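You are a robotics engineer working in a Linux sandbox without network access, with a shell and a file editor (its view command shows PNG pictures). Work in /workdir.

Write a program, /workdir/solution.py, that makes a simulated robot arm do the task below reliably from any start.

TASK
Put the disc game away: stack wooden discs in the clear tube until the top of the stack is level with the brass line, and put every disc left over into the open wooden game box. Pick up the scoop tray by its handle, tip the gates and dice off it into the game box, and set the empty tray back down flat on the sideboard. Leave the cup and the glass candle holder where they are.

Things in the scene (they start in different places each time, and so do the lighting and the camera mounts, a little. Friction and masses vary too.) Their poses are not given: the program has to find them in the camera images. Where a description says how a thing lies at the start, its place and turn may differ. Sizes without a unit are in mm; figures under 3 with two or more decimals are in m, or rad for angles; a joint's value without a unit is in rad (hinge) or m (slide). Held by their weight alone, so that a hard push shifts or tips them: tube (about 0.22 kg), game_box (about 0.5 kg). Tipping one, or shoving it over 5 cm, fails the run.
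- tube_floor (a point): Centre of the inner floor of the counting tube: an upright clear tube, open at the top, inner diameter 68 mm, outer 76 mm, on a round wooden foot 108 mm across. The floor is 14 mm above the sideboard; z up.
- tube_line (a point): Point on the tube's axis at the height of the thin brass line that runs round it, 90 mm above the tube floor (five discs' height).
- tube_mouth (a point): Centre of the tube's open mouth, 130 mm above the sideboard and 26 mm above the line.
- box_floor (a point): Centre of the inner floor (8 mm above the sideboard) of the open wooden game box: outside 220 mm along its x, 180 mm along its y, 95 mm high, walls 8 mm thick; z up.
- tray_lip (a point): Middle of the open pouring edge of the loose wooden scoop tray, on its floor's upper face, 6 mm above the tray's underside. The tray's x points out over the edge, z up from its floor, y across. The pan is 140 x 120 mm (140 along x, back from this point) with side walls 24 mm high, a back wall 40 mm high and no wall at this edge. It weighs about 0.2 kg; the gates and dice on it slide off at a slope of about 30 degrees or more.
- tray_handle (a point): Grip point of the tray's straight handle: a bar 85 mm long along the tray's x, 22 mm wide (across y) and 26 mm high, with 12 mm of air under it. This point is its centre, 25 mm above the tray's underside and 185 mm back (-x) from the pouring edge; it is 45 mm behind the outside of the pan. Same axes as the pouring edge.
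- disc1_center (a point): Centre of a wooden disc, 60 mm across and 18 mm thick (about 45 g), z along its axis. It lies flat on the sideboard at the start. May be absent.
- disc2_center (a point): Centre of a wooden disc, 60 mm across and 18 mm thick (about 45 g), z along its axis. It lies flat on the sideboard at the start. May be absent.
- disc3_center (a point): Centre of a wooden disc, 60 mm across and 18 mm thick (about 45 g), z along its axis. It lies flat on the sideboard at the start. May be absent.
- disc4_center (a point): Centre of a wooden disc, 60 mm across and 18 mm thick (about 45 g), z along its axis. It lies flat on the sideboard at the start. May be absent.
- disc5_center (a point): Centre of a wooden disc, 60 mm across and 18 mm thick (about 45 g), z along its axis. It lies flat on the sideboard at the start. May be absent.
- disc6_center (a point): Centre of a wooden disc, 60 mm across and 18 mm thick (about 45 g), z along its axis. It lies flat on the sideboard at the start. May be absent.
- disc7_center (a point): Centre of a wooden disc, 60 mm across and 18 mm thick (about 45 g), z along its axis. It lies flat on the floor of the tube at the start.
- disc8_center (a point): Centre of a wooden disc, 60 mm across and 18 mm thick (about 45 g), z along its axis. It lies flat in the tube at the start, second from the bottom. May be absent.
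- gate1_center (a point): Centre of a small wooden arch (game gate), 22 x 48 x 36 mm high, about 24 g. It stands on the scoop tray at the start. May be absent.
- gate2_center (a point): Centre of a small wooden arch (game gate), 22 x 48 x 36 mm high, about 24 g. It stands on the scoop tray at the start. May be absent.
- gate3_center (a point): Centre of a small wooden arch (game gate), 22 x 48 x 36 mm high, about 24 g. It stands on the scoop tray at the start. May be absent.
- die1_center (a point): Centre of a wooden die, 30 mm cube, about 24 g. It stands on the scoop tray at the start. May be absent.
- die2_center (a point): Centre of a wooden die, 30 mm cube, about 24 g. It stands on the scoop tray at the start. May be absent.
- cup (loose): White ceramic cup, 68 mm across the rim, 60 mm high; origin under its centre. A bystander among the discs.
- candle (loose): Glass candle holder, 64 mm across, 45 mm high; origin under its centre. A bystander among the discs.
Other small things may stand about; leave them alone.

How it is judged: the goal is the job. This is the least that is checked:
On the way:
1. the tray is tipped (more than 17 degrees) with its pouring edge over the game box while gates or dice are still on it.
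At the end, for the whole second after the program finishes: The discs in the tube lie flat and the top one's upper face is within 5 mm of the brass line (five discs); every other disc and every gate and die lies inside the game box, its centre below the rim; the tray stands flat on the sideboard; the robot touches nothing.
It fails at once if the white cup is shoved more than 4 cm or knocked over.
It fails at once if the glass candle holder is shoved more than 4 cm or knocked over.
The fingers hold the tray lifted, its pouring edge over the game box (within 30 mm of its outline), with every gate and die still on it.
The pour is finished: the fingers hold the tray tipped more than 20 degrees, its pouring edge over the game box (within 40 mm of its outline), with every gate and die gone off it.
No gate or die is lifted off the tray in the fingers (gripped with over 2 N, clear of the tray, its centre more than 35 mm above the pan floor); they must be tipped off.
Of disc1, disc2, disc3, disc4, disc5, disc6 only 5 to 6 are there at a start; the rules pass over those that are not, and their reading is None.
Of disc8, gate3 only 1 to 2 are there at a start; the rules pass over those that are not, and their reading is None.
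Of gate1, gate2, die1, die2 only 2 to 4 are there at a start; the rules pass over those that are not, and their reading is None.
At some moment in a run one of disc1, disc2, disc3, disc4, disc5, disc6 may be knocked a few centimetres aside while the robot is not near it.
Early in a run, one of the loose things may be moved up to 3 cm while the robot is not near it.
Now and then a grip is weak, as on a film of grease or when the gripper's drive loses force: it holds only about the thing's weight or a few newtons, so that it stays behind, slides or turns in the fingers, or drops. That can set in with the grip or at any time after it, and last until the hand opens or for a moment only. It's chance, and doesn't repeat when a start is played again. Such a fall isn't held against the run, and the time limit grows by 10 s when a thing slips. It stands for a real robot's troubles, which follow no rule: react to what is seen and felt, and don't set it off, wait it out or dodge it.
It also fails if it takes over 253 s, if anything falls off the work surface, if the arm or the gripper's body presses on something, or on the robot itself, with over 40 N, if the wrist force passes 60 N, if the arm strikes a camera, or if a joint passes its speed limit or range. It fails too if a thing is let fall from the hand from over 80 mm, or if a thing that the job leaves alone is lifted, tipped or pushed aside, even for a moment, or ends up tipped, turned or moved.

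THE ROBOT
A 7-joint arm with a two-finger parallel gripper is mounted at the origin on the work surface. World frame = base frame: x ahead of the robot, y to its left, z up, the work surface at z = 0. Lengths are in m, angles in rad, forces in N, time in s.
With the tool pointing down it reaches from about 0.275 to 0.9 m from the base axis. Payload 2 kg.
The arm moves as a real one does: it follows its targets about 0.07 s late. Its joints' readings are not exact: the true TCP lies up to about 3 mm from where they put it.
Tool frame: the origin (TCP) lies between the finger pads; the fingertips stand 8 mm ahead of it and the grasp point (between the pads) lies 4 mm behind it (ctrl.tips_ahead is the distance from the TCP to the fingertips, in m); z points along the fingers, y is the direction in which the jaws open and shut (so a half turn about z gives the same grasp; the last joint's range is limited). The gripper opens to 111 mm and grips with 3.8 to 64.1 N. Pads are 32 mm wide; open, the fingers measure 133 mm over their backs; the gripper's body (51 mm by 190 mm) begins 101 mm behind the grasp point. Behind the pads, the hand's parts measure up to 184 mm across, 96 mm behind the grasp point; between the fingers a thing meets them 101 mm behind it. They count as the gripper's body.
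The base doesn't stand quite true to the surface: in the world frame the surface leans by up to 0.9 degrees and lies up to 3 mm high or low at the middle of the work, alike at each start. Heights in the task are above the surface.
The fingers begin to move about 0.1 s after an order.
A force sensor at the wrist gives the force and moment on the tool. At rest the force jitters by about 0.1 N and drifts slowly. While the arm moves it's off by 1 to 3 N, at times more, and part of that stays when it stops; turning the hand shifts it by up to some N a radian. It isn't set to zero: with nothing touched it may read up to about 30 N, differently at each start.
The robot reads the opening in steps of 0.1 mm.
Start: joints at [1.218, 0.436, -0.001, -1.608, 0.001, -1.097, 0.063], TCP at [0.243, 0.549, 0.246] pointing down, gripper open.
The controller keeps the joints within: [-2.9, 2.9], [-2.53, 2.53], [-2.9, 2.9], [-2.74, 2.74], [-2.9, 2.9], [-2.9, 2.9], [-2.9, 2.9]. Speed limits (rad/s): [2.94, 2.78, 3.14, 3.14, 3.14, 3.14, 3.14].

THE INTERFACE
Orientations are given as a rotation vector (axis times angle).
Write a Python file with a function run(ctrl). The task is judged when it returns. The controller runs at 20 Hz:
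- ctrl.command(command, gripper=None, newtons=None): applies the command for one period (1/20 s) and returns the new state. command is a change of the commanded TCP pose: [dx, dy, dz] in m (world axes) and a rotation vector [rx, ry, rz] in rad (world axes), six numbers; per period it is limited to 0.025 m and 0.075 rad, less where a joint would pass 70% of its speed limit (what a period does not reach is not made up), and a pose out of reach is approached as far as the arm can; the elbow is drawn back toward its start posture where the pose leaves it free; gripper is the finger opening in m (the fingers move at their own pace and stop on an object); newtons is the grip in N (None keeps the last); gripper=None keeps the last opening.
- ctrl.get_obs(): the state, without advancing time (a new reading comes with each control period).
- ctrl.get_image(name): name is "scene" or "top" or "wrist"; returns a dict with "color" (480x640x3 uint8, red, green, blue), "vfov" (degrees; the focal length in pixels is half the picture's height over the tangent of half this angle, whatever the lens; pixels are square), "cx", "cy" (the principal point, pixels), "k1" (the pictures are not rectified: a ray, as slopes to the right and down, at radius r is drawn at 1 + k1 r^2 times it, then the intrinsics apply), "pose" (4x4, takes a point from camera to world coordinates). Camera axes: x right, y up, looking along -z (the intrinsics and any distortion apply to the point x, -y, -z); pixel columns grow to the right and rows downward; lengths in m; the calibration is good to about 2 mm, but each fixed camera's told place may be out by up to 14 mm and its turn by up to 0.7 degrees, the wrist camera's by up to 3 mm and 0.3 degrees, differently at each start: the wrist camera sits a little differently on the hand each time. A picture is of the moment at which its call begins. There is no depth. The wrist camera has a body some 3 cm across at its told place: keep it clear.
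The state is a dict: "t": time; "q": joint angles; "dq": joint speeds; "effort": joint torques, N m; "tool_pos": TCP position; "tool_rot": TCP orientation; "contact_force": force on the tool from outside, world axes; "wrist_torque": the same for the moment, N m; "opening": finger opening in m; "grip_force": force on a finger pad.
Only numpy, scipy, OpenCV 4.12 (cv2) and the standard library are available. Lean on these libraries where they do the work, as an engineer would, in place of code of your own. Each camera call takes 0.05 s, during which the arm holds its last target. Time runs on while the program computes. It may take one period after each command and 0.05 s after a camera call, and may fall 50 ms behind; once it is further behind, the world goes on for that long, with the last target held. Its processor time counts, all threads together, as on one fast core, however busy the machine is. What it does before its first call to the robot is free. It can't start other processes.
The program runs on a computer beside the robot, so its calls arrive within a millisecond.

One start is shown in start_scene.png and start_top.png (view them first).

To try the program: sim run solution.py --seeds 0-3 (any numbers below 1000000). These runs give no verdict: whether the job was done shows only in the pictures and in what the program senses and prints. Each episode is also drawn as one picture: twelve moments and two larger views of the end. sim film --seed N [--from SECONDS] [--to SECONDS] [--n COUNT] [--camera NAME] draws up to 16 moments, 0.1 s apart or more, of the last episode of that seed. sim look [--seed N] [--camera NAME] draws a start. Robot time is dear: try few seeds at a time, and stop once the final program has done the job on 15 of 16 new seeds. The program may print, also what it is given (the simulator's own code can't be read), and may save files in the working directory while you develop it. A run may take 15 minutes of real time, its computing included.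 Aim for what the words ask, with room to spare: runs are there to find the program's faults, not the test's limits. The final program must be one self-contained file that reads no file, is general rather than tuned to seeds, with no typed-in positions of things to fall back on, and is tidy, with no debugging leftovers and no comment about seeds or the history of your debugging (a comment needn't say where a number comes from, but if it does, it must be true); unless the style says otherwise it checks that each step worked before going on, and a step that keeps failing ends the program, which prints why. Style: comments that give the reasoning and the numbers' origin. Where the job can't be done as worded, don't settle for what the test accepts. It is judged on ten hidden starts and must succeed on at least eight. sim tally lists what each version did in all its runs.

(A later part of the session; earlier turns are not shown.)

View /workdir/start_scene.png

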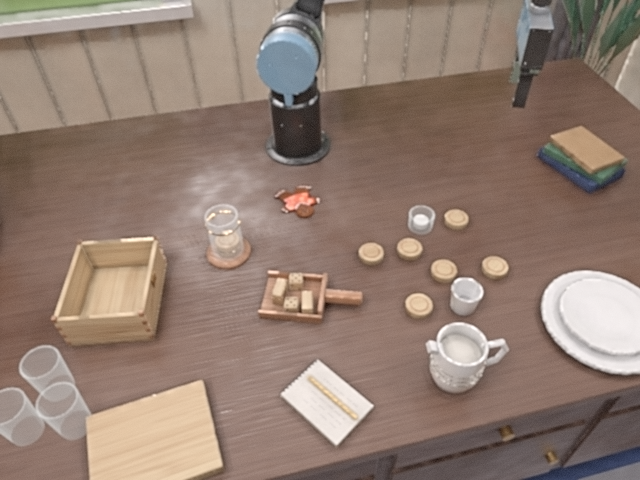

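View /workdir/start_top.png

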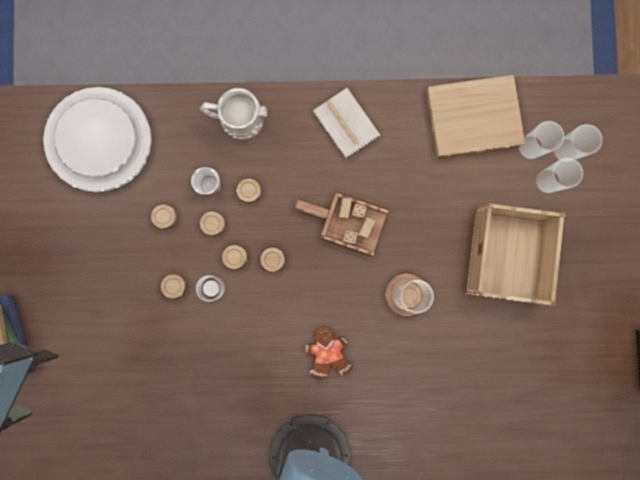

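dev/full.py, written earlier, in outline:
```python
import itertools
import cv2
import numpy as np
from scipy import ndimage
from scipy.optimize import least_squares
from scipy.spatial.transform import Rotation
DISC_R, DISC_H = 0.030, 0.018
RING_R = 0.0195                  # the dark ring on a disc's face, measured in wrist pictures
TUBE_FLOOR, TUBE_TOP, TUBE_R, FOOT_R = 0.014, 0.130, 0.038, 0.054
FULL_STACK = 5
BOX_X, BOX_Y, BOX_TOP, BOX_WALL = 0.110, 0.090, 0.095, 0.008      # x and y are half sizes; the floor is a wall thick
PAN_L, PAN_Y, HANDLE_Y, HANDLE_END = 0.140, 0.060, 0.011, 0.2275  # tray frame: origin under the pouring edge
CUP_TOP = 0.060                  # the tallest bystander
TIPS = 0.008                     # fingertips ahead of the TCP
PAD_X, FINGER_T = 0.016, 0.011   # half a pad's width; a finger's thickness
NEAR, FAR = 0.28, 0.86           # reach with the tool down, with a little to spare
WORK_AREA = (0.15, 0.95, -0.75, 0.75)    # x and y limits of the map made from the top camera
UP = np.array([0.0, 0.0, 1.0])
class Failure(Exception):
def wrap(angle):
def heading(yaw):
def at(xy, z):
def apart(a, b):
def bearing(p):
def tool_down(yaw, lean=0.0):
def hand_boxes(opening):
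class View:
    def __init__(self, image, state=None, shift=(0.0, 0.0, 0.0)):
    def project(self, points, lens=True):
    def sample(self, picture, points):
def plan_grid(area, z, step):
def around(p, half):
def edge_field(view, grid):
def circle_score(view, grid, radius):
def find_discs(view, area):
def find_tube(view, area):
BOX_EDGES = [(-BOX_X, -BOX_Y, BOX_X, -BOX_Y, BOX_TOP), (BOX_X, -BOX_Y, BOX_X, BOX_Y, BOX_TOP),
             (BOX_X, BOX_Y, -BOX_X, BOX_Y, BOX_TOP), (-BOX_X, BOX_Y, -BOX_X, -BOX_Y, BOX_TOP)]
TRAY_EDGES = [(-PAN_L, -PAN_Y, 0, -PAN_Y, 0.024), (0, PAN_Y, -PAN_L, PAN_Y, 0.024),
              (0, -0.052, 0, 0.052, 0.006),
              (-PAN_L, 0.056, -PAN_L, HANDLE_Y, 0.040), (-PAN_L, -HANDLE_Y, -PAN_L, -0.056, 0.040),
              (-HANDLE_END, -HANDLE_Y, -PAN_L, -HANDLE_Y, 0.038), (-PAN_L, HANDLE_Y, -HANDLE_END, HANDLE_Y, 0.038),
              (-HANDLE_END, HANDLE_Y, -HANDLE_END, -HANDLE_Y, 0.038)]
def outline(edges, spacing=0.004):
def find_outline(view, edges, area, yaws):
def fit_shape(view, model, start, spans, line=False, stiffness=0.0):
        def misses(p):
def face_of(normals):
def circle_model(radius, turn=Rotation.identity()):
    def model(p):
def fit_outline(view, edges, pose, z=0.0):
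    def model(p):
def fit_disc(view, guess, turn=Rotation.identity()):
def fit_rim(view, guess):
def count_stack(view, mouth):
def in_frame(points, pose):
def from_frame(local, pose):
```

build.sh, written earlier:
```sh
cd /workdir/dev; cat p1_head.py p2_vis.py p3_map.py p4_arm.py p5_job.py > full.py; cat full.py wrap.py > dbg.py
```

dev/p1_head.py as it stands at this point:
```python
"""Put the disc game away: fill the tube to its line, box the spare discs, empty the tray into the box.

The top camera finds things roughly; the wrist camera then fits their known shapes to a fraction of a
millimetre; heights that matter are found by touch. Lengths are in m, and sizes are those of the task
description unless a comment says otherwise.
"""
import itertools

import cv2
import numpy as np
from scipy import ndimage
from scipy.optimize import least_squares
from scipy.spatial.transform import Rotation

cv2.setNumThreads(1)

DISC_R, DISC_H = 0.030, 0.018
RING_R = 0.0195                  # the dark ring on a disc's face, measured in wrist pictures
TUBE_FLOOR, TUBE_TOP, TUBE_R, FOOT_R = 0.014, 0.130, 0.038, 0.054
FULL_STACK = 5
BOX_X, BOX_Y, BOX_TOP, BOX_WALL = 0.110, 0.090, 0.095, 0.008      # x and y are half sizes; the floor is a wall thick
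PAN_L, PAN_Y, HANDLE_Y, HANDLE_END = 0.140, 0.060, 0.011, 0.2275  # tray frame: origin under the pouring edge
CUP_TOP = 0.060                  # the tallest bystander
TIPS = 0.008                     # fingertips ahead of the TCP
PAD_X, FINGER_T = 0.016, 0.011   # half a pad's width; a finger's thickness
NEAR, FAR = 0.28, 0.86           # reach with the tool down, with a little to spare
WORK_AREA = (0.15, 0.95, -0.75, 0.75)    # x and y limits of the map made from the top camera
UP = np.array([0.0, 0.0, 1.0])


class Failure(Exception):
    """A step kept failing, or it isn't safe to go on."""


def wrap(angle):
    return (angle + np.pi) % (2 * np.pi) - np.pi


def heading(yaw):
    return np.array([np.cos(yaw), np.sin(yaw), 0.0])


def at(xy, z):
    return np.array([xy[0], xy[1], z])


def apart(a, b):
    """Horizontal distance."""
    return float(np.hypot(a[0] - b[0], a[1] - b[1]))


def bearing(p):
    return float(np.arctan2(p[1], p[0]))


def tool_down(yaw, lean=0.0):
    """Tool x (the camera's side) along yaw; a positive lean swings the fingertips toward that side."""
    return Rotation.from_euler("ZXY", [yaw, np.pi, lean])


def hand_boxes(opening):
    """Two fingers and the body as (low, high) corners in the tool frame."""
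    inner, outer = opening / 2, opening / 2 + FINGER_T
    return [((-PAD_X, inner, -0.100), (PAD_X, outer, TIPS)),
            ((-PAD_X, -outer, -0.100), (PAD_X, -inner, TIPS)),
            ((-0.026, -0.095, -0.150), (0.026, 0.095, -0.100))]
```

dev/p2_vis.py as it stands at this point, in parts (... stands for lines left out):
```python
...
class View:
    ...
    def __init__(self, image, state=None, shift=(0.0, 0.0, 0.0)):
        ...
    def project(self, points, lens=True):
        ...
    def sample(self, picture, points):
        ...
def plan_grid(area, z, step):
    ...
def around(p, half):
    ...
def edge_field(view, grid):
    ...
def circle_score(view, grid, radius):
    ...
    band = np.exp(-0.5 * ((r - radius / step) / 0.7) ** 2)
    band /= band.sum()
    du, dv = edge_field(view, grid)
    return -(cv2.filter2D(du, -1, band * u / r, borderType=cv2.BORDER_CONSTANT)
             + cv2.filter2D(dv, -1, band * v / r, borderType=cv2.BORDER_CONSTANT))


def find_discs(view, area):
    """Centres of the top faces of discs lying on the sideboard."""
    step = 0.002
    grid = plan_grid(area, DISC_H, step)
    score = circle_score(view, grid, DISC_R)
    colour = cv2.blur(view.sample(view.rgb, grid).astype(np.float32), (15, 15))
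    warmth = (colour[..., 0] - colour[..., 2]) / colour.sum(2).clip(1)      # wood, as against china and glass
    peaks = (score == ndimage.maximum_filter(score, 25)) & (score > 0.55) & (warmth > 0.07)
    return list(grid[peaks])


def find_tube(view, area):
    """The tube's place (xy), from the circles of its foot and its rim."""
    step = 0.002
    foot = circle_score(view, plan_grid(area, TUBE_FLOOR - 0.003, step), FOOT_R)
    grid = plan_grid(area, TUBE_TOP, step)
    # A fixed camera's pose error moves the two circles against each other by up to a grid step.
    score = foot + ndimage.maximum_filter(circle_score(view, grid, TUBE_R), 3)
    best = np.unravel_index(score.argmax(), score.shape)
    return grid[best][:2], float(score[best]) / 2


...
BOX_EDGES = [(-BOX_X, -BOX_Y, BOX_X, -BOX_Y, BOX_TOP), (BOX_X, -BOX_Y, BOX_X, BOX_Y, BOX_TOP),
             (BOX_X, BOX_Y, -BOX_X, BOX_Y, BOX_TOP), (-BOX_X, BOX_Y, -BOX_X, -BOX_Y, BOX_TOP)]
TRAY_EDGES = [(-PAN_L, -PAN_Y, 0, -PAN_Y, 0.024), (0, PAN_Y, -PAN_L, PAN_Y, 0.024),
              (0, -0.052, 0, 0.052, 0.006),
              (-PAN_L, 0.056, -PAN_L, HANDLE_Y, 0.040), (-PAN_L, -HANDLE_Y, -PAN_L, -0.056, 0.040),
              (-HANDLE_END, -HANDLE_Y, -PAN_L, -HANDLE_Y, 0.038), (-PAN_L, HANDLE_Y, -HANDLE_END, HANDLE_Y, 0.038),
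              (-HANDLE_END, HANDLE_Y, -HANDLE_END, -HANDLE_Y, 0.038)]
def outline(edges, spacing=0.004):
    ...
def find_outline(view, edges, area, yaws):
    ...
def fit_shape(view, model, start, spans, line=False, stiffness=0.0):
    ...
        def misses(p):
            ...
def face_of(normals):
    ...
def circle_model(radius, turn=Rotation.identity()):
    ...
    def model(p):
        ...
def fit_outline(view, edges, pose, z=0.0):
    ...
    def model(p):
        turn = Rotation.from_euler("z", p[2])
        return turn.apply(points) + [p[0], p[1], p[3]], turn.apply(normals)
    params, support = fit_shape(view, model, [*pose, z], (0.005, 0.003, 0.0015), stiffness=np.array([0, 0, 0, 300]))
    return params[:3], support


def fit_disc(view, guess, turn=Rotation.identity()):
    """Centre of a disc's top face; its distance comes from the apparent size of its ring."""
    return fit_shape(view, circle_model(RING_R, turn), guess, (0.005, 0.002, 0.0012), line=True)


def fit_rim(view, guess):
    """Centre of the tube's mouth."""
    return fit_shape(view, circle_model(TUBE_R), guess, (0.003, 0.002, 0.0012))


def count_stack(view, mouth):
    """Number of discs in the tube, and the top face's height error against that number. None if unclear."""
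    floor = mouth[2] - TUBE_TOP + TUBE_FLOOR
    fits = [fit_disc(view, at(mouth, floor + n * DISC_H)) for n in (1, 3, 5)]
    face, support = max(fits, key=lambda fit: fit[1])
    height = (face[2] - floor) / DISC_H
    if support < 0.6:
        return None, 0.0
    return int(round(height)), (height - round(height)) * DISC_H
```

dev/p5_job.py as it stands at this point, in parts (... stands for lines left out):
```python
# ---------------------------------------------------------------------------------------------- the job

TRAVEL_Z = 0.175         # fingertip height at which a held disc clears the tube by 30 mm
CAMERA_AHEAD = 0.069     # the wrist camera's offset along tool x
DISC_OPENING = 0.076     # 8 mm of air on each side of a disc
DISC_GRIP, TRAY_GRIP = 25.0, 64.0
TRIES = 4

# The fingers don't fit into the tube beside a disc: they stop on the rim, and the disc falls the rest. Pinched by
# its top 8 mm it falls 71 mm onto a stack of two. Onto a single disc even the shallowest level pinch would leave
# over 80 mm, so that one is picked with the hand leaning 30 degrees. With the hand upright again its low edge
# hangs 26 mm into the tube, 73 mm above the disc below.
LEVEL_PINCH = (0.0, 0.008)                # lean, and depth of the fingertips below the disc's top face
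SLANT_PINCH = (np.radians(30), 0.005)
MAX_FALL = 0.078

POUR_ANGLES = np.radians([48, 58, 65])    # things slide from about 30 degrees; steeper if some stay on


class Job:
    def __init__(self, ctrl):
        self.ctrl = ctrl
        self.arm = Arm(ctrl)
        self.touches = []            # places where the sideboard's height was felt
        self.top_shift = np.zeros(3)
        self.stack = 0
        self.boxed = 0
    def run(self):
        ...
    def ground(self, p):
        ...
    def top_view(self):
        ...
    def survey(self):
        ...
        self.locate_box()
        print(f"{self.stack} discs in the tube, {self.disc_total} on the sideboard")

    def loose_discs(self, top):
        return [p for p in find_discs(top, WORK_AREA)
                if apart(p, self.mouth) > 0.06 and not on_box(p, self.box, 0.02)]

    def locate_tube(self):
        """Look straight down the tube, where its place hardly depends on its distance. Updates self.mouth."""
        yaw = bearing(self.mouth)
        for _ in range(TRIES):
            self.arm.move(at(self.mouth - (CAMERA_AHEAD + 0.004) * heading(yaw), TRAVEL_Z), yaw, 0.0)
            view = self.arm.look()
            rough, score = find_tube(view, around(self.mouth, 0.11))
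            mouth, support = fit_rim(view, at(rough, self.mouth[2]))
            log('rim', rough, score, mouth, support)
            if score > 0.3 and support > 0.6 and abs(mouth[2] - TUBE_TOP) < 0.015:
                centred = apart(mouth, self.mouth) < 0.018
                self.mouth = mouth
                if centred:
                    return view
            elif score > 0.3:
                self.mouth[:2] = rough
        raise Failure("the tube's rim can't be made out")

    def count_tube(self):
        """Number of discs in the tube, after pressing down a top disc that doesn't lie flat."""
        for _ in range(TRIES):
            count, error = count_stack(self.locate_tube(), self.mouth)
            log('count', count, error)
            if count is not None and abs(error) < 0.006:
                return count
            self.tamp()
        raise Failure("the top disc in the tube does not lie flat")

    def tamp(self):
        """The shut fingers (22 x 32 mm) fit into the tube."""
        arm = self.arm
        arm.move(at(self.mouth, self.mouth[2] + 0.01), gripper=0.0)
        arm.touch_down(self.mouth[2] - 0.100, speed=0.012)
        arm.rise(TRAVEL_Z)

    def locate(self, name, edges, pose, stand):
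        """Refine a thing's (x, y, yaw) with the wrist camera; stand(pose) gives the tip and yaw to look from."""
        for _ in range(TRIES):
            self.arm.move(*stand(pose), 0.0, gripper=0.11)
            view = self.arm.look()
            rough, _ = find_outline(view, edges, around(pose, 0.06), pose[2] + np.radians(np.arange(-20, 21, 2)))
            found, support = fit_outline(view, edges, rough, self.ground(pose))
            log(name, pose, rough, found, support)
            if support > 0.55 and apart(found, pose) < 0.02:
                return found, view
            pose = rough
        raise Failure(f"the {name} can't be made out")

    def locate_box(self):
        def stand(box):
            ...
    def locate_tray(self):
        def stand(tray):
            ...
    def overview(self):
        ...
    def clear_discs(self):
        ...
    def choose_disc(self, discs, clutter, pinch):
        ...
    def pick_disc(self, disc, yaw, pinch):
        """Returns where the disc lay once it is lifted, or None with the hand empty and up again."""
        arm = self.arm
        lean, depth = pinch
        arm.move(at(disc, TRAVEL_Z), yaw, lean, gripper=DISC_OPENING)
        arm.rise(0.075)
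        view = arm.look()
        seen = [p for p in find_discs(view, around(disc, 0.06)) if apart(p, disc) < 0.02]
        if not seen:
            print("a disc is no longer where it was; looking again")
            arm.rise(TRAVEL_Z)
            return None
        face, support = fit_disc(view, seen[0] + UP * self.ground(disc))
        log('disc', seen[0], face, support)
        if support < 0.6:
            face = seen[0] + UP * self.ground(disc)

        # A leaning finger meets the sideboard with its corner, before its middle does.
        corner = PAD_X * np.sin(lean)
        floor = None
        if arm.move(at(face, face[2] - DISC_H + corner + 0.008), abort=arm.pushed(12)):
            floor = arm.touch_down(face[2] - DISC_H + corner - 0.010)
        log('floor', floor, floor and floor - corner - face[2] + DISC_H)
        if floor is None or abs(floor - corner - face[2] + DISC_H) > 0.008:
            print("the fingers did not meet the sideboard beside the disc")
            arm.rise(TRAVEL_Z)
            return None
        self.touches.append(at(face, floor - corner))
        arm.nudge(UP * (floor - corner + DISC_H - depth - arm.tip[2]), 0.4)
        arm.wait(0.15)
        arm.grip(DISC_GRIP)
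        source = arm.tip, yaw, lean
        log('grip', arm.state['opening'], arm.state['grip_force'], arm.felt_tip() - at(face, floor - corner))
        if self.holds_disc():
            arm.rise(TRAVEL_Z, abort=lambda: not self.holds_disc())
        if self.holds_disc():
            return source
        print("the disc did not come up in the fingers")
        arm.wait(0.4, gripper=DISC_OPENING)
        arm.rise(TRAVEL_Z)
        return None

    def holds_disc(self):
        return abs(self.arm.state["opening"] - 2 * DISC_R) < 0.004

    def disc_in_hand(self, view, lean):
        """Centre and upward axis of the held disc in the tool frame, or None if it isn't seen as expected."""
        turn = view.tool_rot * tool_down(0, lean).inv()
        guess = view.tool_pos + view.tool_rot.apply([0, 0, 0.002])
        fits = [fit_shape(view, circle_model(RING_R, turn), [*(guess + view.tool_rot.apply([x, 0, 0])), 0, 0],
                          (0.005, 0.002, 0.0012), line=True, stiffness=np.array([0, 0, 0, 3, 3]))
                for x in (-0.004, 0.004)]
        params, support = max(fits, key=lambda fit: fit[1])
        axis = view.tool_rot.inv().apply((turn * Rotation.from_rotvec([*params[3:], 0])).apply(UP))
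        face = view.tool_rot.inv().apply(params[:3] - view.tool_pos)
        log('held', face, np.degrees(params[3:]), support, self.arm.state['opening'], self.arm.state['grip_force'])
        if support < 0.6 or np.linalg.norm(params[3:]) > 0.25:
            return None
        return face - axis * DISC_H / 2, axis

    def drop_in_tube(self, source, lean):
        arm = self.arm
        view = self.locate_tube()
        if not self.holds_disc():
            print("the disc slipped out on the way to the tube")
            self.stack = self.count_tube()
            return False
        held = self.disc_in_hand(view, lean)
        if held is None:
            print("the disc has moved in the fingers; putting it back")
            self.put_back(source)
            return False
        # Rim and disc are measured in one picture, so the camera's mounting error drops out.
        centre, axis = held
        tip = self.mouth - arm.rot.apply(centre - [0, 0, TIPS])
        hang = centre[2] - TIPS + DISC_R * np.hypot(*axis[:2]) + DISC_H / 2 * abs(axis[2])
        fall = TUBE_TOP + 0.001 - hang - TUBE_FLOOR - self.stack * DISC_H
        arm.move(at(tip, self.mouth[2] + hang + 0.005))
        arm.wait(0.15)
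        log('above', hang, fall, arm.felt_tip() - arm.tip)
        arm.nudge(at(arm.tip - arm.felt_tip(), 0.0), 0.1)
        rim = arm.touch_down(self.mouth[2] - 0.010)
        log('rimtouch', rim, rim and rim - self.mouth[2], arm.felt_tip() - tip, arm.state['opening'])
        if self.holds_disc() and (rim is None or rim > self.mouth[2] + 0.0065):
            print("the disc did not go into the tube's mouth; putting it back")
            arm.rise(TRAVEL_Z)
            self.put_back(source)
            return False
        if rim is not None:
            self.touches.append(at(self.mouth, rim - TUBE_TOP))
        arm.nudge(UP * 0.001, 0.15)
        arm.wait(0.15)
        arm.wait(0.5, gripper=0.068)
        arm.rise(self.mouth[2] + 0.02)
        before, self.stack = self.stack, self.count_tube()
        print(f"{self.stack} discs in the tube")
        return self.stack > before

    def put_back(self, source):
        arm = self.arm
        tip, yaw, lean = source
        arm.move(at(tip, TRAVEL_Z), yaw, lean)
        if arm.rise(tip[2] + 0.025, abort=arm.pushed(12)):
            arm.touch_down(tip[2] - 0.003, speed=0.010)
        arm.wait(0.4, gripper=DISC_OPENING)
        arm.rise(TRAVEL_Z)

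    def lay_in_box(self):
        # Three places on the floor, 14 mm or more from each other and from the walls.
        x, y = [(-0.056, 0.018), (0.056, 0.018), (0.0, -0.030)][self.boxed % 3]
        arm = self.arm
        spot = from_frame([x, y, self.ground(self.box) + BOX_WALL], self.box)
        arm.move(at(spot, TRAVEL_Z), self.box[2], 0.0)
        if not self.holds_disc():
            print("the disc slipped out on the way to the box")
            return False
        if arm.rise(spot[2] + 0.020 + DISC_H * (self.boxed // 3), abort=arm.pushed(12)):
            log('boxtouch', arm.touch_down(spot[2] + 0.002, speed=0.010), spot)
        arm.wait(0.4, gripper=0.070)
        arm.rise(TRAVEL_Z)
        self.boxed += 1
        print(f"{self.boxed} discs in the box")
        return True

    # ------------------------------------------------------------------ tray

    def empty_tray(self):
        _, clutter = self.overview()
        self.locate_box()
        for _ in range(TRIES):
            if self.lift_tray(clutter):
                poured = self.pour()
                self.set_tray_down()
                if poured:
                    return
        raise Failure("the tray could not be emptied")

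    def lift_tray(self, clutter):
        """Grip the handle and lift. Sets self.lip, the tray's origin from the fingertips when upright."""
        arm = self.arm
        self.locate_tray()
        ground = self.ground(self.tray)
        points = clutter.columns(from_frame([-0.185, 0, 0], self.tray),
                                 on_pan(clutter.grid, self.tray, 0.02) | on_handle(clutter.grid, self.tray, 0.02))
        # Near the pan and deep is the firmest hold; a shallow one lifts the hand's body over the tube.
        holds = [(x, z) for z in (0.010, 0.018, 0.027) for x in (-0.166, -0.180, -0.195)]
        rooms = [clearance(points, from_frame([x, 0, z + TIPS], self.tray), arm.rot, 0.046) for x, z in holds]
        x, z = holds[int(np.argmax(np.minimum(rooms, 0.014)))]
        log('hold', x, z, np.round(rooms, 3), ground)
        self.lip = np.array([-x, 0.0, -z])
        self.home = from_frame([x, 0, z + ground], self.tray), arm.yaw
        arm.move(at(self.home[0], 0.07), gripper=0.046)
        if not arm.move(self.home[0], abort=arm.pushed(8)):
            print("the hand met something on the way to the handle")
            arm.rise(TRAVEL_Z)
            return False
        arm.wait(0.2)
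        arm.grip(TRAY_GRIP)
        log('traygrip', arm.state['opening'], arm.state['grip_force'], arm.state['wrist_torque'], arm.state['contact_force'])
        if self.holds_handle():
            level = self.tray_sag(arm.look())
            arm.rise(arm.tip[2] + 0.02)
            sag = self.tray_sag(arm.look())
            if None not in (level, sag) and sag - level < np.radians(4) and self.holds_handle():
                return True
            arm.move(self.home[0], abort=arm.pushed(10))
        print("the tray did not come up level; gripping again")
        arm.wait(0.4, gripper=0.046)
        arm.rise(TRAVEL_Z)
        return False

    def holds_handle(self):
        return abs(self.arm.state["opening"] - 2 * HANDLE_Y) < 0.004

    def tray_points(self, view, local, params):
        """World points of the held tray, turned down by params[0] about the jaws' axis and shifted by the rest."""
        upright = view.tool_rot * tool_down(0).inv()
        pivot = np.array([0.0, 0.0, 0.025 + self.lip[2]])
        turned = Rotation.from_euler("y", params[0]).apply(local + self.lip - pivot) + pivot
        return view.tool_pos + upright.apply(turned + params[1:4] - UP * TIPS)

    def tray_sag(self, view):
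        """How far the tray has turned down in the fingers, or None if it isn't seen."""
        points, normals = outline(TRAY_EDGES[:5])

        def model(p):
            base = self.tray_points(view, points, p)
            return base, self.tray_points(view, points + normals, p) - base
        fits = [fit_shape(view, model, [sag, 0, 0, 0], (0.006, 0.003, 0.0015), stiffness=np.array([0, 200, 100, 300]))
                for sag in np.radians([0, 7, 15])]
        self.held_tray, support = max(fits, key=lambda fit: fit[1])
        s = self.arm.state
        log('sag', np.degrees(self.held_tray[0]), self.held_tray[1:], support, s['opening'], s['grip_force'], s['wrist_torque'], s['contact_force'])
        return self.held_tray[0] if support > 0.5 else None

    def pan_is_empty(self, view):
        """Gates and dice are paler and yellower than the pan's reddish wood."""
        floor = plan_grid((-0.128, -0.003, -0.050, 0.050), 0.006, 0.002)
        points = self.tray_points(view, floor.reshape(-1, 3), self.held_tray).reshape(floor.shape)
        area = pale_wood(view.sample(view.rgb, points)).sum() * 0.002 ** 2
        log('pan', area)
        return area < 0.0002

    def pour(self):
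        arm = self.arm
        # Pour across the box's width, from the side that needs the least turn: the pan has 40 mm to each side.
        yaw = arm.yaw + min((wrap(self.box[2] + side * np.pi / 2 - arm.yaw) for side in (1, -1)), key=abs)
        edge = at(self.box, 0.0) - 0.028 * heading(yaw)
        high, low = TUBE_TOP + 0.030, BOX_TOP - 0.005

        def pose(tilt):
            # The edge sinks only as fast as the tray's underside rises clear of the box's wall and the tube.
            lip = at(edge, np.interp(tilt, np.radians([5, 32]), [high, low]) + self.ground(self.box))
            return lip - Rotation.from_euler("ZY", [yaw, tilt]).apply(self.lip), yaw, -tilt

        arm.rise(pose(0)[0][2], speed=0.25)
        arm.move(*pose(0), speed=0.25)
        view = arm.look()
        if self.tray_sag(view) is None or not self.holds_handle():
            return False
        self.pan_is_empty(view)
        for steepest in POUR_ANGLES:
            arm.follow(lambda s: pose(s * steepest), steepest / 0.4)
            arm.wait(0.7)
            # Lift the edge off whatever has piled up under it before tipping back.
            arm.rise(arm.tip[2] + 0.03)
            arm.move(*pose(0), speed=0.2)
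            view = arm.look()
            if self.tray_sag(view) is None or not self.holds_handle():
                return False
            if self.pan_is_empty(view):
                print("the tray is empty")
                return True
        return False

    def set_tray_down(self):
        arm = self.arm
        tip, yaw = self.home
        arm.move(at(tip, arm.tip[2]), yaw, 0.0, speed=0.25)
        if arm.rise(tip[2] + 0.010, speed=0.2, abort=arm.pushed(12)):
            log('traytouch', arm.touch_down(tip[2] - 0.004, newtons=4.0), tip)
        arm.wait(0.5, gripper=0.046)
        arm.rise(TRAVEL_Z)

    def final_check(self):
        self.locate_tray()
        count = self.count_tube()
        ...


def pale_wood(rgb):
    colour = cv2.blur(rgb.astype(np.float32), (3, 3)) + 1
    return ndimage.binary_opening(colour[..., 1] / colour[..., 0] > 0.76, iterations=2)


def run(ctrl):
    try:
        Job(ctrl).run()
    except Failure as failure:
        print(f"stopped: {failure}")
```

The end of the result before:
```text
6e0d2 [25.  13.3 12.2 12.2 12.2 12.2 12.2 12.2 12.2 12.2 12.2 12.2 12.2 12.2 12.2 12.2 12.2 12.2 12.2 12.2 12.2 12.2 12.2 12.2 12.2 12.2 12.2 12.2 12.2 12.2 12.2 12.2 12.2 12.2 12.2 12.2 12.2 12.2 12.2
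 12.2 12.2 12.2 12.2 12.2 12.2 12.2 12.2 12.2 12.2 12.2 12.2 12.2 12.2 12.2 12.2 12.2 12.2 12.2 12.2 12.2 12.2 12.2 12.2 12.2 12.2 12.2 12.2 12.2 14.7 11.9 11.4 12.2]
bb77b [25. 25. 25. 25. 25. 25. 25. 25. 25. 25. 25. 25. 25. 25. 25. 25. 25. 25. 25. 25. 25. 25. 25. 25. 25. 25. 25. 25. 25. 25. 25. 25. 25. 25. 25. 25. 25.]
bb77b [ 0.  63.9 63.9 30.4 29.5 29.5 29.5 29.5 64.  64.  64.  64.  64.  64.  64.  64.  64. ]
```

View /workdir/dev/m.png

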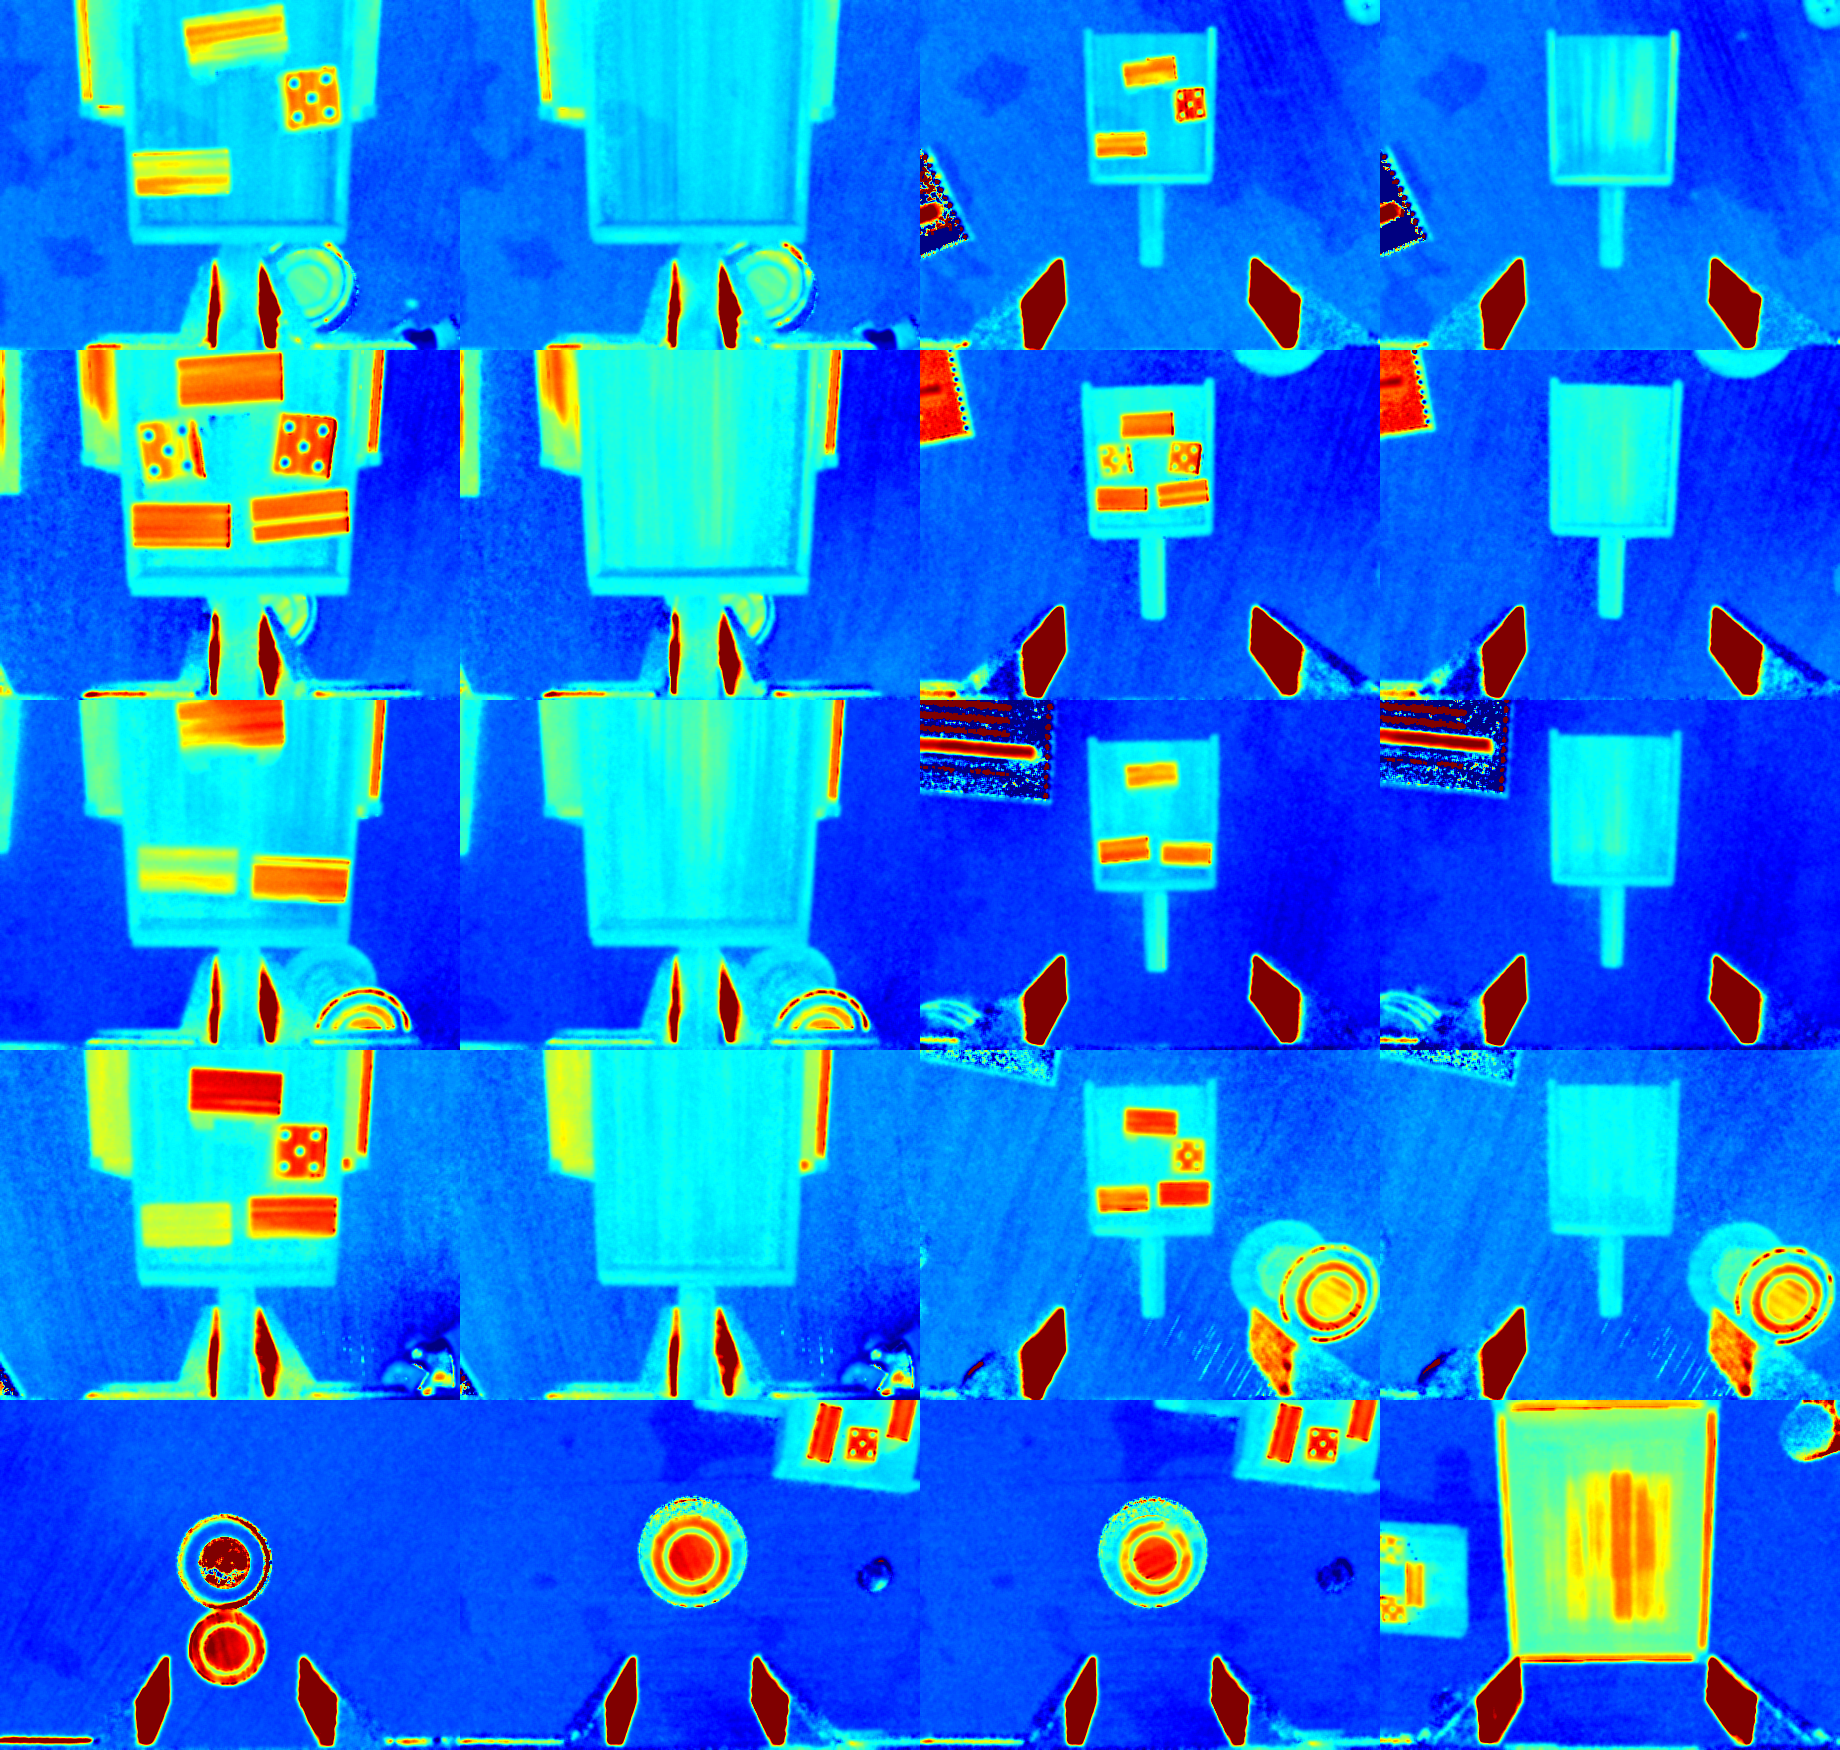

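```bash
cd /workdir/dev; python3 - <<'E'
def sub(f,a,b):
    s=open(f).read(); assert a in s,(f,a); open(f,'w').write(s.replace(a,b))
def between(f,a,b,new):
    s=open(f).read(); i=s.index(a); j=s.index(b,i); open(f,'w').write(s[:i]+new+s[j:])
H,V,J='p1_head.py','p2_vis.py','p5_job.py'
sub(H,"FULL_STACK = 5\n","RIM_R = 0.0377                   # the rim's radius as it shows in wrist pictures, checked against touches\nFULL_STACK = 5\n")
sub(H,"(-0.026, -0.095, -0.150)","(-0.026, -0.095, -0.165)")
sub(V,"circle_model(TUBE_R), guess","circle_model(RIM_R), guess")
between(V,"def find_discs","def find_tube",'''def find_circles(view, area):
    """Centres of disc-sized bright circles at the height of a disc's top face."""
    grid = plan_grid(area, DISC_H, 0.002)
    score = circle_score(view, grid, DISC_R)
    return list(grid[(score == ndimage.maximum_filter(score, 25)) & (score > 0.55)])


def is_wooden(view, centre):
    """Wood is warm in colour; china, wax and glass are grey."""
    red, green, blue = view.sample(view.rgb, plan_grid(around(centre, 0.02), DISC_H, 0.002)).mean((0, 1))
    return (red - blue) / (red + green + blue) > 0.06


''')
between(V,"def fit_disc","def fit_rim",'''def fit_disc(view, guess, turn=None):
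    """Centre of a disc's top face, its distance from its ring's apparent size. Given `turn`, also its tilt."""
    if turn is None:
        return fit_shape(view, circle_model(RING_R), guess, (0.005, 0.002, 0.0012), line=True)
    return fit_shape(view, circle_model(RING_R, turn), [*guess, 0, 0], (0.005, 0.002, 0.0012), line=True,
                     stiffness=np.array([0, 0, 0, 3, 3]))


''')
between(V,"def count_stack","\0" if 0 else "    floor = mouth",'''def count_stack(view, mouth):
    """Number of discs in the tube, from the top one's distance. None unless its ring is seen round and level."""
''')
sub(V,'''    if support < 0.6:
        return None, 0.0
    return int(round(height)), (height - round(height)) * DISC_H
''','''    log('count', height, support)
    return round(height) if support > 0.7 and abs(height - round(height)) < 0.3 else None


def pan_is_empty(view, place):
    """place() takes points of the tray to the world. Gates and dice are 6 to 18 degrees yellower in hue than the
    pan, whose own grain runs lengthwise; so along a bare pan the hue has no steps."""
    floor = plan_grid((-0.128, -0.004, -0.048, 0.048), 0.006, 0.002)
    points = place(floor.reshape(-1, 3)).reshape(floor.shape)
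    colour = view.sample(cv2.blur(view.rgb.astype(np.float32) / 255, (3, 3)), points)
    hue = ndimage.median_filter(cv2.cvtColor(colour, cv2.COLOR_RGB2HSV)[..., 0], (1, 7))
    seen = view.sample(view.clear, points) > 0
    steps = (np.abs(hue[4:] - hue[:-4]) > 4) & seen[4:] & seen[:-4]
    log('pan', steps.sum())
    return steps.sum() < 15
''')
between(J,"        return [p for p in find_discs(top","    def locate_tube",'''        """Discs on the sideboard. One that has dropped on the pan will be poured into the box with the rest."""
        return [p for p in find_circles(top, WORK_AREA) if is_wooden(top, p) and apart(p, self.mouth) > 0.06
                and not on_box(p, self.box, 0.02) and not on_pan(p, self.tray)]

''')
between(J,"    def count_tube","    def locate(",'''    def count_tube(self):
        """Number of discs in the tube, by sight; if that is unclear, by pressing the top disc down."""
        arm = self.arm
        for spot in range(TRIES):
            count = count_stack(self.locate_tube(), self.mouth)
            if count is not None:
                return count
            # The shut fingers, 22 x 32 mm, have 14 mm of play in the tube. Each try presses on another side.
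            print("the top of the stack is unclear; feeling for it")
            arm.move(at(self.mouth + 0.009 * heading(spot * np.pi / 2), self.mouth[2] + 0.005), gripper=0.0)
            top = arm.touch_down(self.mouth[2] - TUBE_TOP + TUBE_FLOOR + DISC_H - 0.005, speed=0.012)
            arm.rise(TRAVEL_Z)
            if top is not None:
                height = (top - self.ground(self.mouth) - TUBE_FLOOR) / DISC_H
                log('felt', height)
                if abs(height - round(height)) < 0.2 and self.stack <= round(height) <= max(self.stack + 1, 2):
                    return round(height)
        raise Failure("the top disc in the tube does not lie flat")

''')
sub(J,"find_discs(view, around(disc, 0.06))","find_circles(view, around(disc, 0.06))")
sub(J,'''        if self.holds_disc():
            arm.rise(TRAVEL_Z, abort=lambda: not self.holds_disc())
        if self.holds_disc():
            return source
        print("the disc did not come up in the fingers")
        arm.wait(0.4, gripper=DISC_OPENING)
        arm.rise(TRAVEL_Z)
        return None
''','''        if self.holds_disc():
            arm.rise(TRAVEL_Z, abort=lambda: not self.holds_disc())
        if self.holds_disc() and arm.state["grip_force"] > 0.7 * DISC_GRIP:
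            return source
        if self.holds_disc():
            print("the grip on the disc is weak; putting it back")
            self.put_back(source)
        else:
            print("the disc did not come up in the fingers")
            arm.wait(0.6, gripper=DISC_OPENING)
            arm.rise(TRAVEL_Z)
        return None
''')
between(J,"        fits = [fit_shape(view, circle_model(RING_R, turn)","        axis = view.tool_rot",'''        params, support = max((fit_disc(view, guess + view.tool_rot.apply([x, 0, 0]), turn) for x in (-0.004, 0.004)),
                              key=lambda fit: fit[1])
        if support < 0.6:       # a disc that has fallen face down may show no ring
            params, support = fit_shape(view, circle_model(DISC_R, turn), [*guess, 0, 0], (0.005, 0.002, 0.0012),
                                        stiffness=np.array([0, 0, 1000, 3, 3]))
''')
sub(J,'''        if held is None:
            print("the disc has moved in the fingers; putting it back")
''','''        if held is None or fall_height(held, self.stack) > MAX_FALL:
            print("the disc has moved in the fingers; putting it back")
''')
sub(J,'''        centre, axis = held
        tip = self.mouth - arm.rot.apply(centre - [0, 0, TIPS])
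        hang = centre[2] - TIPS + DISC_R * np.hypot(*axis[:2]) + DISC_H / 2 * abs(axis[2])
        fall = TUBE_TOP + 0.001 - hang - TUBE_FLOOR - self.stack * DISC_H
''','''        centre, hang = held
        tip = self.mouth - arm.rot.apply(centre - [0, 0, TIPS])
''')
sub(J,"log('above', hang, fall,","log('above', hang, fall_height(held, self.stack),")
sub(J,'''        return face - axis * DISC_H / 2, axis
''','''        centre = face - axis * DISC_H / 2
        return centre, centre[2] - TIPS + DISC_R * np.hypot(*axis[:2]) + DISC_H / 2 * abs(axis[2])
''')
sub(J,'''"""Centre and upward axis of the held disc in the tool frame, or None if it isn't seen as expected."""''',
 '''"""The held disc's centre in the tool frame and how far it hangs below the fingertips; None if it has turned."""''')
sub(J,"rim > self.mouth[2] + 0.0065","rim > self.mouth[2] + 0.006")
sub(J,"arm.rise(tip[2] + 0.025, abort","arm.rise(tip[2] + 0.028, abort")
sub(J,'''        if arm.rise(spot[2] + 0.020 + DISC_H * (self.boxed // 3), abort=arm.pushed(12)):
            log('boxtouch', arm.touch_down(spot[2] + 0.002, speed=0.010), spot)
''','''        # The creep starts high enough for a disc that has turned in the fingers, or for another one lying there.
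        if arm.rise(spot[2] + 0.036, abort=arm.pushed(12)):
            log('boxtouch', arm.touch_down(spot[2] + 0.002, speed=0.012), spot)
''')
between(J,"    def empty_tray","def run(ctrl)",'''    def empty_tray(self):
        _, clutter = self.overview()
        self.locate_box()
        for attempt in itertools.count():
            view = self.locate_tray()
            stands = at(self.tray * 0, self.ground(self.tray))
            if attempt and pan_is_empty(view, lambda points: from_frame(points, self.tray) + stands):
                print("the tray is empty and stands on the sideboard")
                return
            if attempt == TRIES or self.arm.state["t"] > TIME_LIMIT - 35:
                raise Failure("the tray could not be emptied")
            if self.lift_tray(clutter):
                self.pour()
                self.set_tray_down()
                if not self.holds_handle_at_end:
                    self.refind_tray()

    def refind_tray(self):
        """After a drop the tray may lie anywhere."""
        self.arm.move(at(self.box - 0.06 * heading(bearing(self.box)), 0.25), lean=0.0, gripper=0.11)
        self.arm.move(at(0.45 * heading(np.radians(70)), 0.25), 0.5)
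        self.tray, _ = find_outline(self.top_view(), TRAY_EDGES, WORK_AREA, np.radians(np.arange(-180, 180, 4)))

    def lift_tray(self, clutter):
        """Grip the handle and lift it a little, to see that the tray comes up level."""
        arm = self.arm
        points = clutter.columns(from_frame([-0.185, 0, 0], self.tray),
                                 on_pan(clutter.grid, self.tray, 0.02) | on_handle(clutter.grid, self.tray, 0.02))
        # Fingertip places on the tray. Deep and near the pan is firmest; shallow lifts the hand's body over the tube.
        holds = [np.array([x, 0, z]) for z in (0.010, 0.018, 0.027) for x in (-0.166, -0.180, -0.195)]
        rooms = [clearance(points, from_frame(hold + UP * TIPS, self.tray), arm.rot, HANDLE_OPENING) for hold in holds]
        best = np.argmax(np.minimum(rooms, 0.012) - 0.0002 * np.arange(len(holds)))
        log('hold', holds[best], np.round(rooms, 3))
        if rooms[best] < 0.003:
            raise Failure("there is no room for the hand at the tray's handle")
        self.held = HeldTray(holds[best])
        self.home = from_frame(holds[best], self.tray) + UP * self.ground(self.tray), arm.yaw
        arm.move(at(self.home[0], 0.07), gripper=HANDLE_OPENING)
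        if not arm.move(self.home[0], abort=arm.pushed(8)):
            print("the hand met something on the way to the handle")
            arm.rise(TRAVEL_Z)
            return False
        arm.wait(0.2)
        arm.grip(TRAY_GRIP)
        if self.holds_handle():
            arm.rise(arm.tip[2] + 0.02)
            if (self.held.update(arm.look()) and self.held.sag < np.radians(5) and self.holds_handle()
                    and arm.state["grip_force"] > 0.7 * TRAY_GRIP):
                return True
            arm.touch_down(self.home[0][2], speed=0.012, newtons=12.0)
        print("the grip on the tray is not firm; gripping again")
        arm.wait(0.4, gripper=HANDLE_OPENING)
        arm.rise(TRAVEL_Z)
        return False

    def holds_handle(self):
        return abs(self.arm.state["opening"] - 2 * HANDLE_Y) < 0.004

    def pour(self):
        arm, held = self.arm, self.held
        # Pour across the box's width, from the side that needs the least turn: the pan has 40 mm to each side.
        # The edge stays 28 mm short of the middle, since the pieces fly on.
        yaw = arm.yaw + min((wrap(self.box[2] + side * np.pi / 2 - arm.yaw) for side in (1, -1)), key=abs)
        edge = at(self.box, self.ground(self.box)) - 0.028 * heading(yaw)

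        def pose(tilt):
            # The edge sinks only as fast as the tray's underside rises clear of the box's wall and the tube.
            lip = edge + UP * np.interp(tilt, np.radians([5, 32]), [TRAY_CARRY_Z, BOX_TOP - 0.005])
            return lip - Rotation.from_euler("ZY", [yaw, tilt - held.sag]).apply(held.lip()), yaw, held.sag - tilt

        arm.rise(pose(0)[0][2], speed=0.25)
        arm.move(pose(0)[0], yaw, speed=0.25)
        for steepest in POUR_ANGLES:
            if not (held.update(arm.look()) and self.holds_handle()):
                return
            if steepest > POUR_ANGLES[0] and pan_is_empty(held.view, held.place):
                return
            first = min(max(held.sag, 0.0), steepest)
            if first > np.radians(5):
                arm.move(*pose(first), speed=0.2)
            arm.follow(lambda s: pose(first + s * (steepest - first)), (steepest - first) / 0.4)
            arm.wait(0.7)
            # Draw the edge up out of the box, and off whatever has piled up under it, before tipping back.
            arm.rise(arm.tip[2] + 0.05)
            held.update(arm.look())
            arm.move(edge + UP * TRAY_CARRY_Z - Rotation.from_euler("z", yaw).apply(held.lip()), yaw, 0.0, speed=0.25)

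    def set_tray_down(self):
        """Land the edge where it was, then swing the handle down about it, which undoes any turn in the fingers."""
        arm, held = self.arm, self.held
        tip, yaw = self.home
        self.holds_handle_at_end = self.holds_handle()
        if self.holds_handle():
            edge = at(self.tray, self.ground(self.tray))
            turn = Rotation.from_euler("z", yaw)
            landing = edge - turn.apply(held.lip())
            arm.move(at(landing, max(arm.tip[2], landing[2] + TRAY_CARRY_Z)), yaw, 0.0, speed=0.25)
            if arm.rise(landing[2] + 0.010, speed=0.2, abort=arm.pushed(15)):
                if held.sag > np.radians(3):
                    arm.follow(lambda s: (edge + UP * (0.010 * s - 0.002 + 0.012 * (1 - s) ** 8)
                                          - turn.apply(held.lip(held.sag * (1 - s))), yaw, 0.0),
                               0.5 + held.sag / 0.4, abort=arm.pushed(25))
                log('traytouch', arm.touch_down(tip[2] - 0.004, newtons=8.0), tip)
        self.holds_handle_at_end = self.holds_handle()
        arm.wait(0.5, gripper=HANDLE_OPENING)
        arm.rise(max(arm.tip[2], TRAVEL_Z))

    def final_check(self):
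        count = self.count_tube()
        discs, _ = self.overview()
        if count != FULL_STACK or discs:
            raise Failure(f"{count} discs are in the tube and {len(discs)} still lie on the sideboard")
        print("done")


''')
sub(J,"class Job:\n",'''def fall_height(held, stack):
    """How far a held disc falls onto the stack when let go with the fingertips 1 mm over the rim."""
    return TUBE_TOP + 0.001 - held[1] - TUBE_FLOOR - stack * DISC_H


class HeldTray:
    """The tray's pose in the fingers: it can turn down about the jaws' axis (sag) and slide a little."""

    def __init__(self, hold):
        self.hold = hold                                          # the fingertips' place in the tray's frame
        self.pivot = at(hold, (max(hold[2], 0.012) + 0.038) / 2)  # middle of the pads' patch on the handle
        self.sag, self.shift = 0.0, np.zeros(3)
        self.view = None

    def from_tips(self, points, sag, shift):
        """Points of the tray, measured from the fingertips of an upright hand at yaw 0."""
        return Rotation.from_euler("y", sag).apply(points - self.pivot) + self.pivot - self.hold + shift

    def lip(self, sag=None):
        return self.from_tips(np.zeros(3), self.sag if sag is None else sag, self.shift)

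    def place(self, points, params=None):
        """Points of the tray in the world, as of the last picture."""
        sag, shift = (self.sag, self.shift) if params is None else (params[0], params[1:])
        upright = self.view.tool_rot * tool_down(0).inv()
        return self.view.tool_pos + upright.apply(self.from_tips(points, sag, shift) - UP * TIPS)

    def update(self, view):
        """Fit the pan's outline; False if it isn't seen."""
        self.view = view
        points, normals = outline(TRAY_EDGES[:5])

        def model(params):
            base = self.place(points, params)
            return base, self.place(points + normals, params) - base

        def contrast(params):
            base, outward = model(params)
            probes = base[:, None] + np.array([-0.003, 0.003])[None, :, None] * outward[:, None]
            seen = view.sample(view.clear, probes).all(1)
            level = view.sample(view.level, probes)[seen]
            return np.tanh(5 * (level[:, 0] - level[:, 1])).sum() / (seen.sum() + 10)

        def fit(start):
            return fit_shape(view, model, start, (0.004, 0.002, 0.0015), stiffness=np.array([0, 300, 200, 500]))

        params, support = fit(np.r_[self.sag, self.shift])
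        if support < 0.65:
            starts = [np.r_[sag, self.shift + [x, 0, z]] for sag in np.radians(np.arange(0, 91, 5))
                      for x in (-0.006, 0, 0.006) for z in (0, -0.008)]
            params, support = max([(params, support)] + [fit(s) for s in sorted(starts, key=contrast)[-3:]],
                                  key=lambda found: found[1])
        log('sag', np.degrees(params[0]), params[1:], support)
        if support > 0.45:
            self.sag, self.shift = params[0], params[1:]
        return support > 0.45


class Job:
''')
sub(J,"DISC_GRIP, TRAY_GRIP","HANDLE_OPENING = 0.046\nTRAY_CARRY_Z = 0.170     # the tray's underside, 40 mm over the tube\nTIME_LIMIT = 253.0\nDISC_GRIP, TRAY_GRIP")
sub(J,"np.radians([48, 58, 65])","np.radians([50, 62])")
sub(J,"MAX_FALL = 0.078\n","MAX_FALL = 0.079\n")
E
sh build.sh; cat > t5.py <<'E'
import pickle,time,glob;import full;from full import *
np.set_printoptions(precision=4,suppress=True,linewidth=200)
full.log=lambda *a:print('   ',*a)
W=[];
for f in glob.glob('top/*.pkl'):
    v=View(pickle.load(open(f,'rb'))['top'])
    for p in find_circles(v,WORK_AREA):
        r,g,b=v.sample(v.rgb,plan_grid(around(p,.02),DISC_H,.002)).mean((0,1));W.append((r-b)/(r+g+b))
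print(np.sort(W).round(3)[:50])
for h,ts,z in (('35055',(107.8,111.2,117.2),.01),('6e0d2',(103.7,107.1,113.1,141.5),.01),('cb6ea',(104.4,108.1,114.1,178.8),.01),('bb77b',(140.7,144,150.1),.027)):
    I,O=pickle.load(open(f'w/{h}.pkl','rb'));H=HeldTray(np.array([-.166,0,z]))
    for t in ts:
        n,i,o=min([a for a in I if a[0]=='wrist'],key=lambda a:abs(a[2]['t']-t));t0=time.process_time();H.update(View(i,o));pan_is_empty(H.view,H.place);print(h,t,round(time.process_time()-t0,2))
E
python3 t5.py
```

```text
[0.102 0.103 0.105 0.108 0.11  0.112 0.112 0.112 0.114 0.114 0.114 0.115 0.115 0.116 0.116 0.116 0.116 0.117 0.117 0.117 0.117 0.117 0.117 0.119 0.119 0.119 0.12  0.12  0.12  0.121 0.121 0.121 0.121
 0.121 0.121 0.121 0.122 0.122 0.122 0.122 0.122 0.122 0.122 0.123 0.124 0.124 0.124 0.125 0.125 0.125]
    sag 2.737865617198963 [ 0.0008 -0.0021 -0.0039] 1.0
    pan 616
35055 107.8 0.07
    sag 3.019252964170498 [ 0.0004 -0.0022 -0.0035] 0.810126582278481
    pan 623
35055 111.2 0.05
    sag 3.3469438785048213 [ 0.0006 -0.0021 -0.0037] 0.8607594936708861
    pan 0
35055 117.2 0.06
    sag -0.29954477306995647 [ 0.0016 -0.0022 -0.0013] 0.9066666666666666
    pan 838
6e0d2 103.7 0.05
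    sag 0.5131160907023938 [ 0.0012 -0.0027 -0.0013] 0.64
    pan 867
6e0d2 107.1 0.24
    sag 0.8354299284775999 [ 0.0016 -0.0024 -0.0012] 0.7866666666666666
    pan 0
6e0d2 113.1 0.05
    sag -0.690284685509573 [ 0.002  -0.0028 -0.0015] 0.76
    pan 0
6e0d2 141.5 0.05
    sag -0.2134421032910746 [ 0.0006 -0.0028 -0.0018] 1.0
    pan 564
cb6ea 104.4 0.05
    sag -0.16123706726313083 [ 0.0004 -0.0029 -0.0019] 0.9333333333333333
    pan 600
cb6ea 108.1 0.04
    sag 0.23899776443350232 [ 0.0006 -0.0028 -0.002 ] 0.9210526315789473
    pan 0
cb6ea 114.1 0.04
    sag -0.16757892013112582 [ 0.0003 -0.0029 -0.0017] 0.9066666666666666
    pan 0
cb6ea 178.8 0.04
    sag 1.480792416748763 [ 0.0011 -0.0022 -0.0042] 0.8604651162790697
    pan 699
bb77b 140.7 0.05
    sag 1.6215877597120536 [ 0.0012 -0.0024 -0.0043] 0.7906976744186046
    pan 844
bb77b 144 0.03
    sag 3.730189665164881 [ 0.0013 -0.0023 -0.0041] 0.8620689655172413
    pan 0
bb77b 150.1 0.03
```

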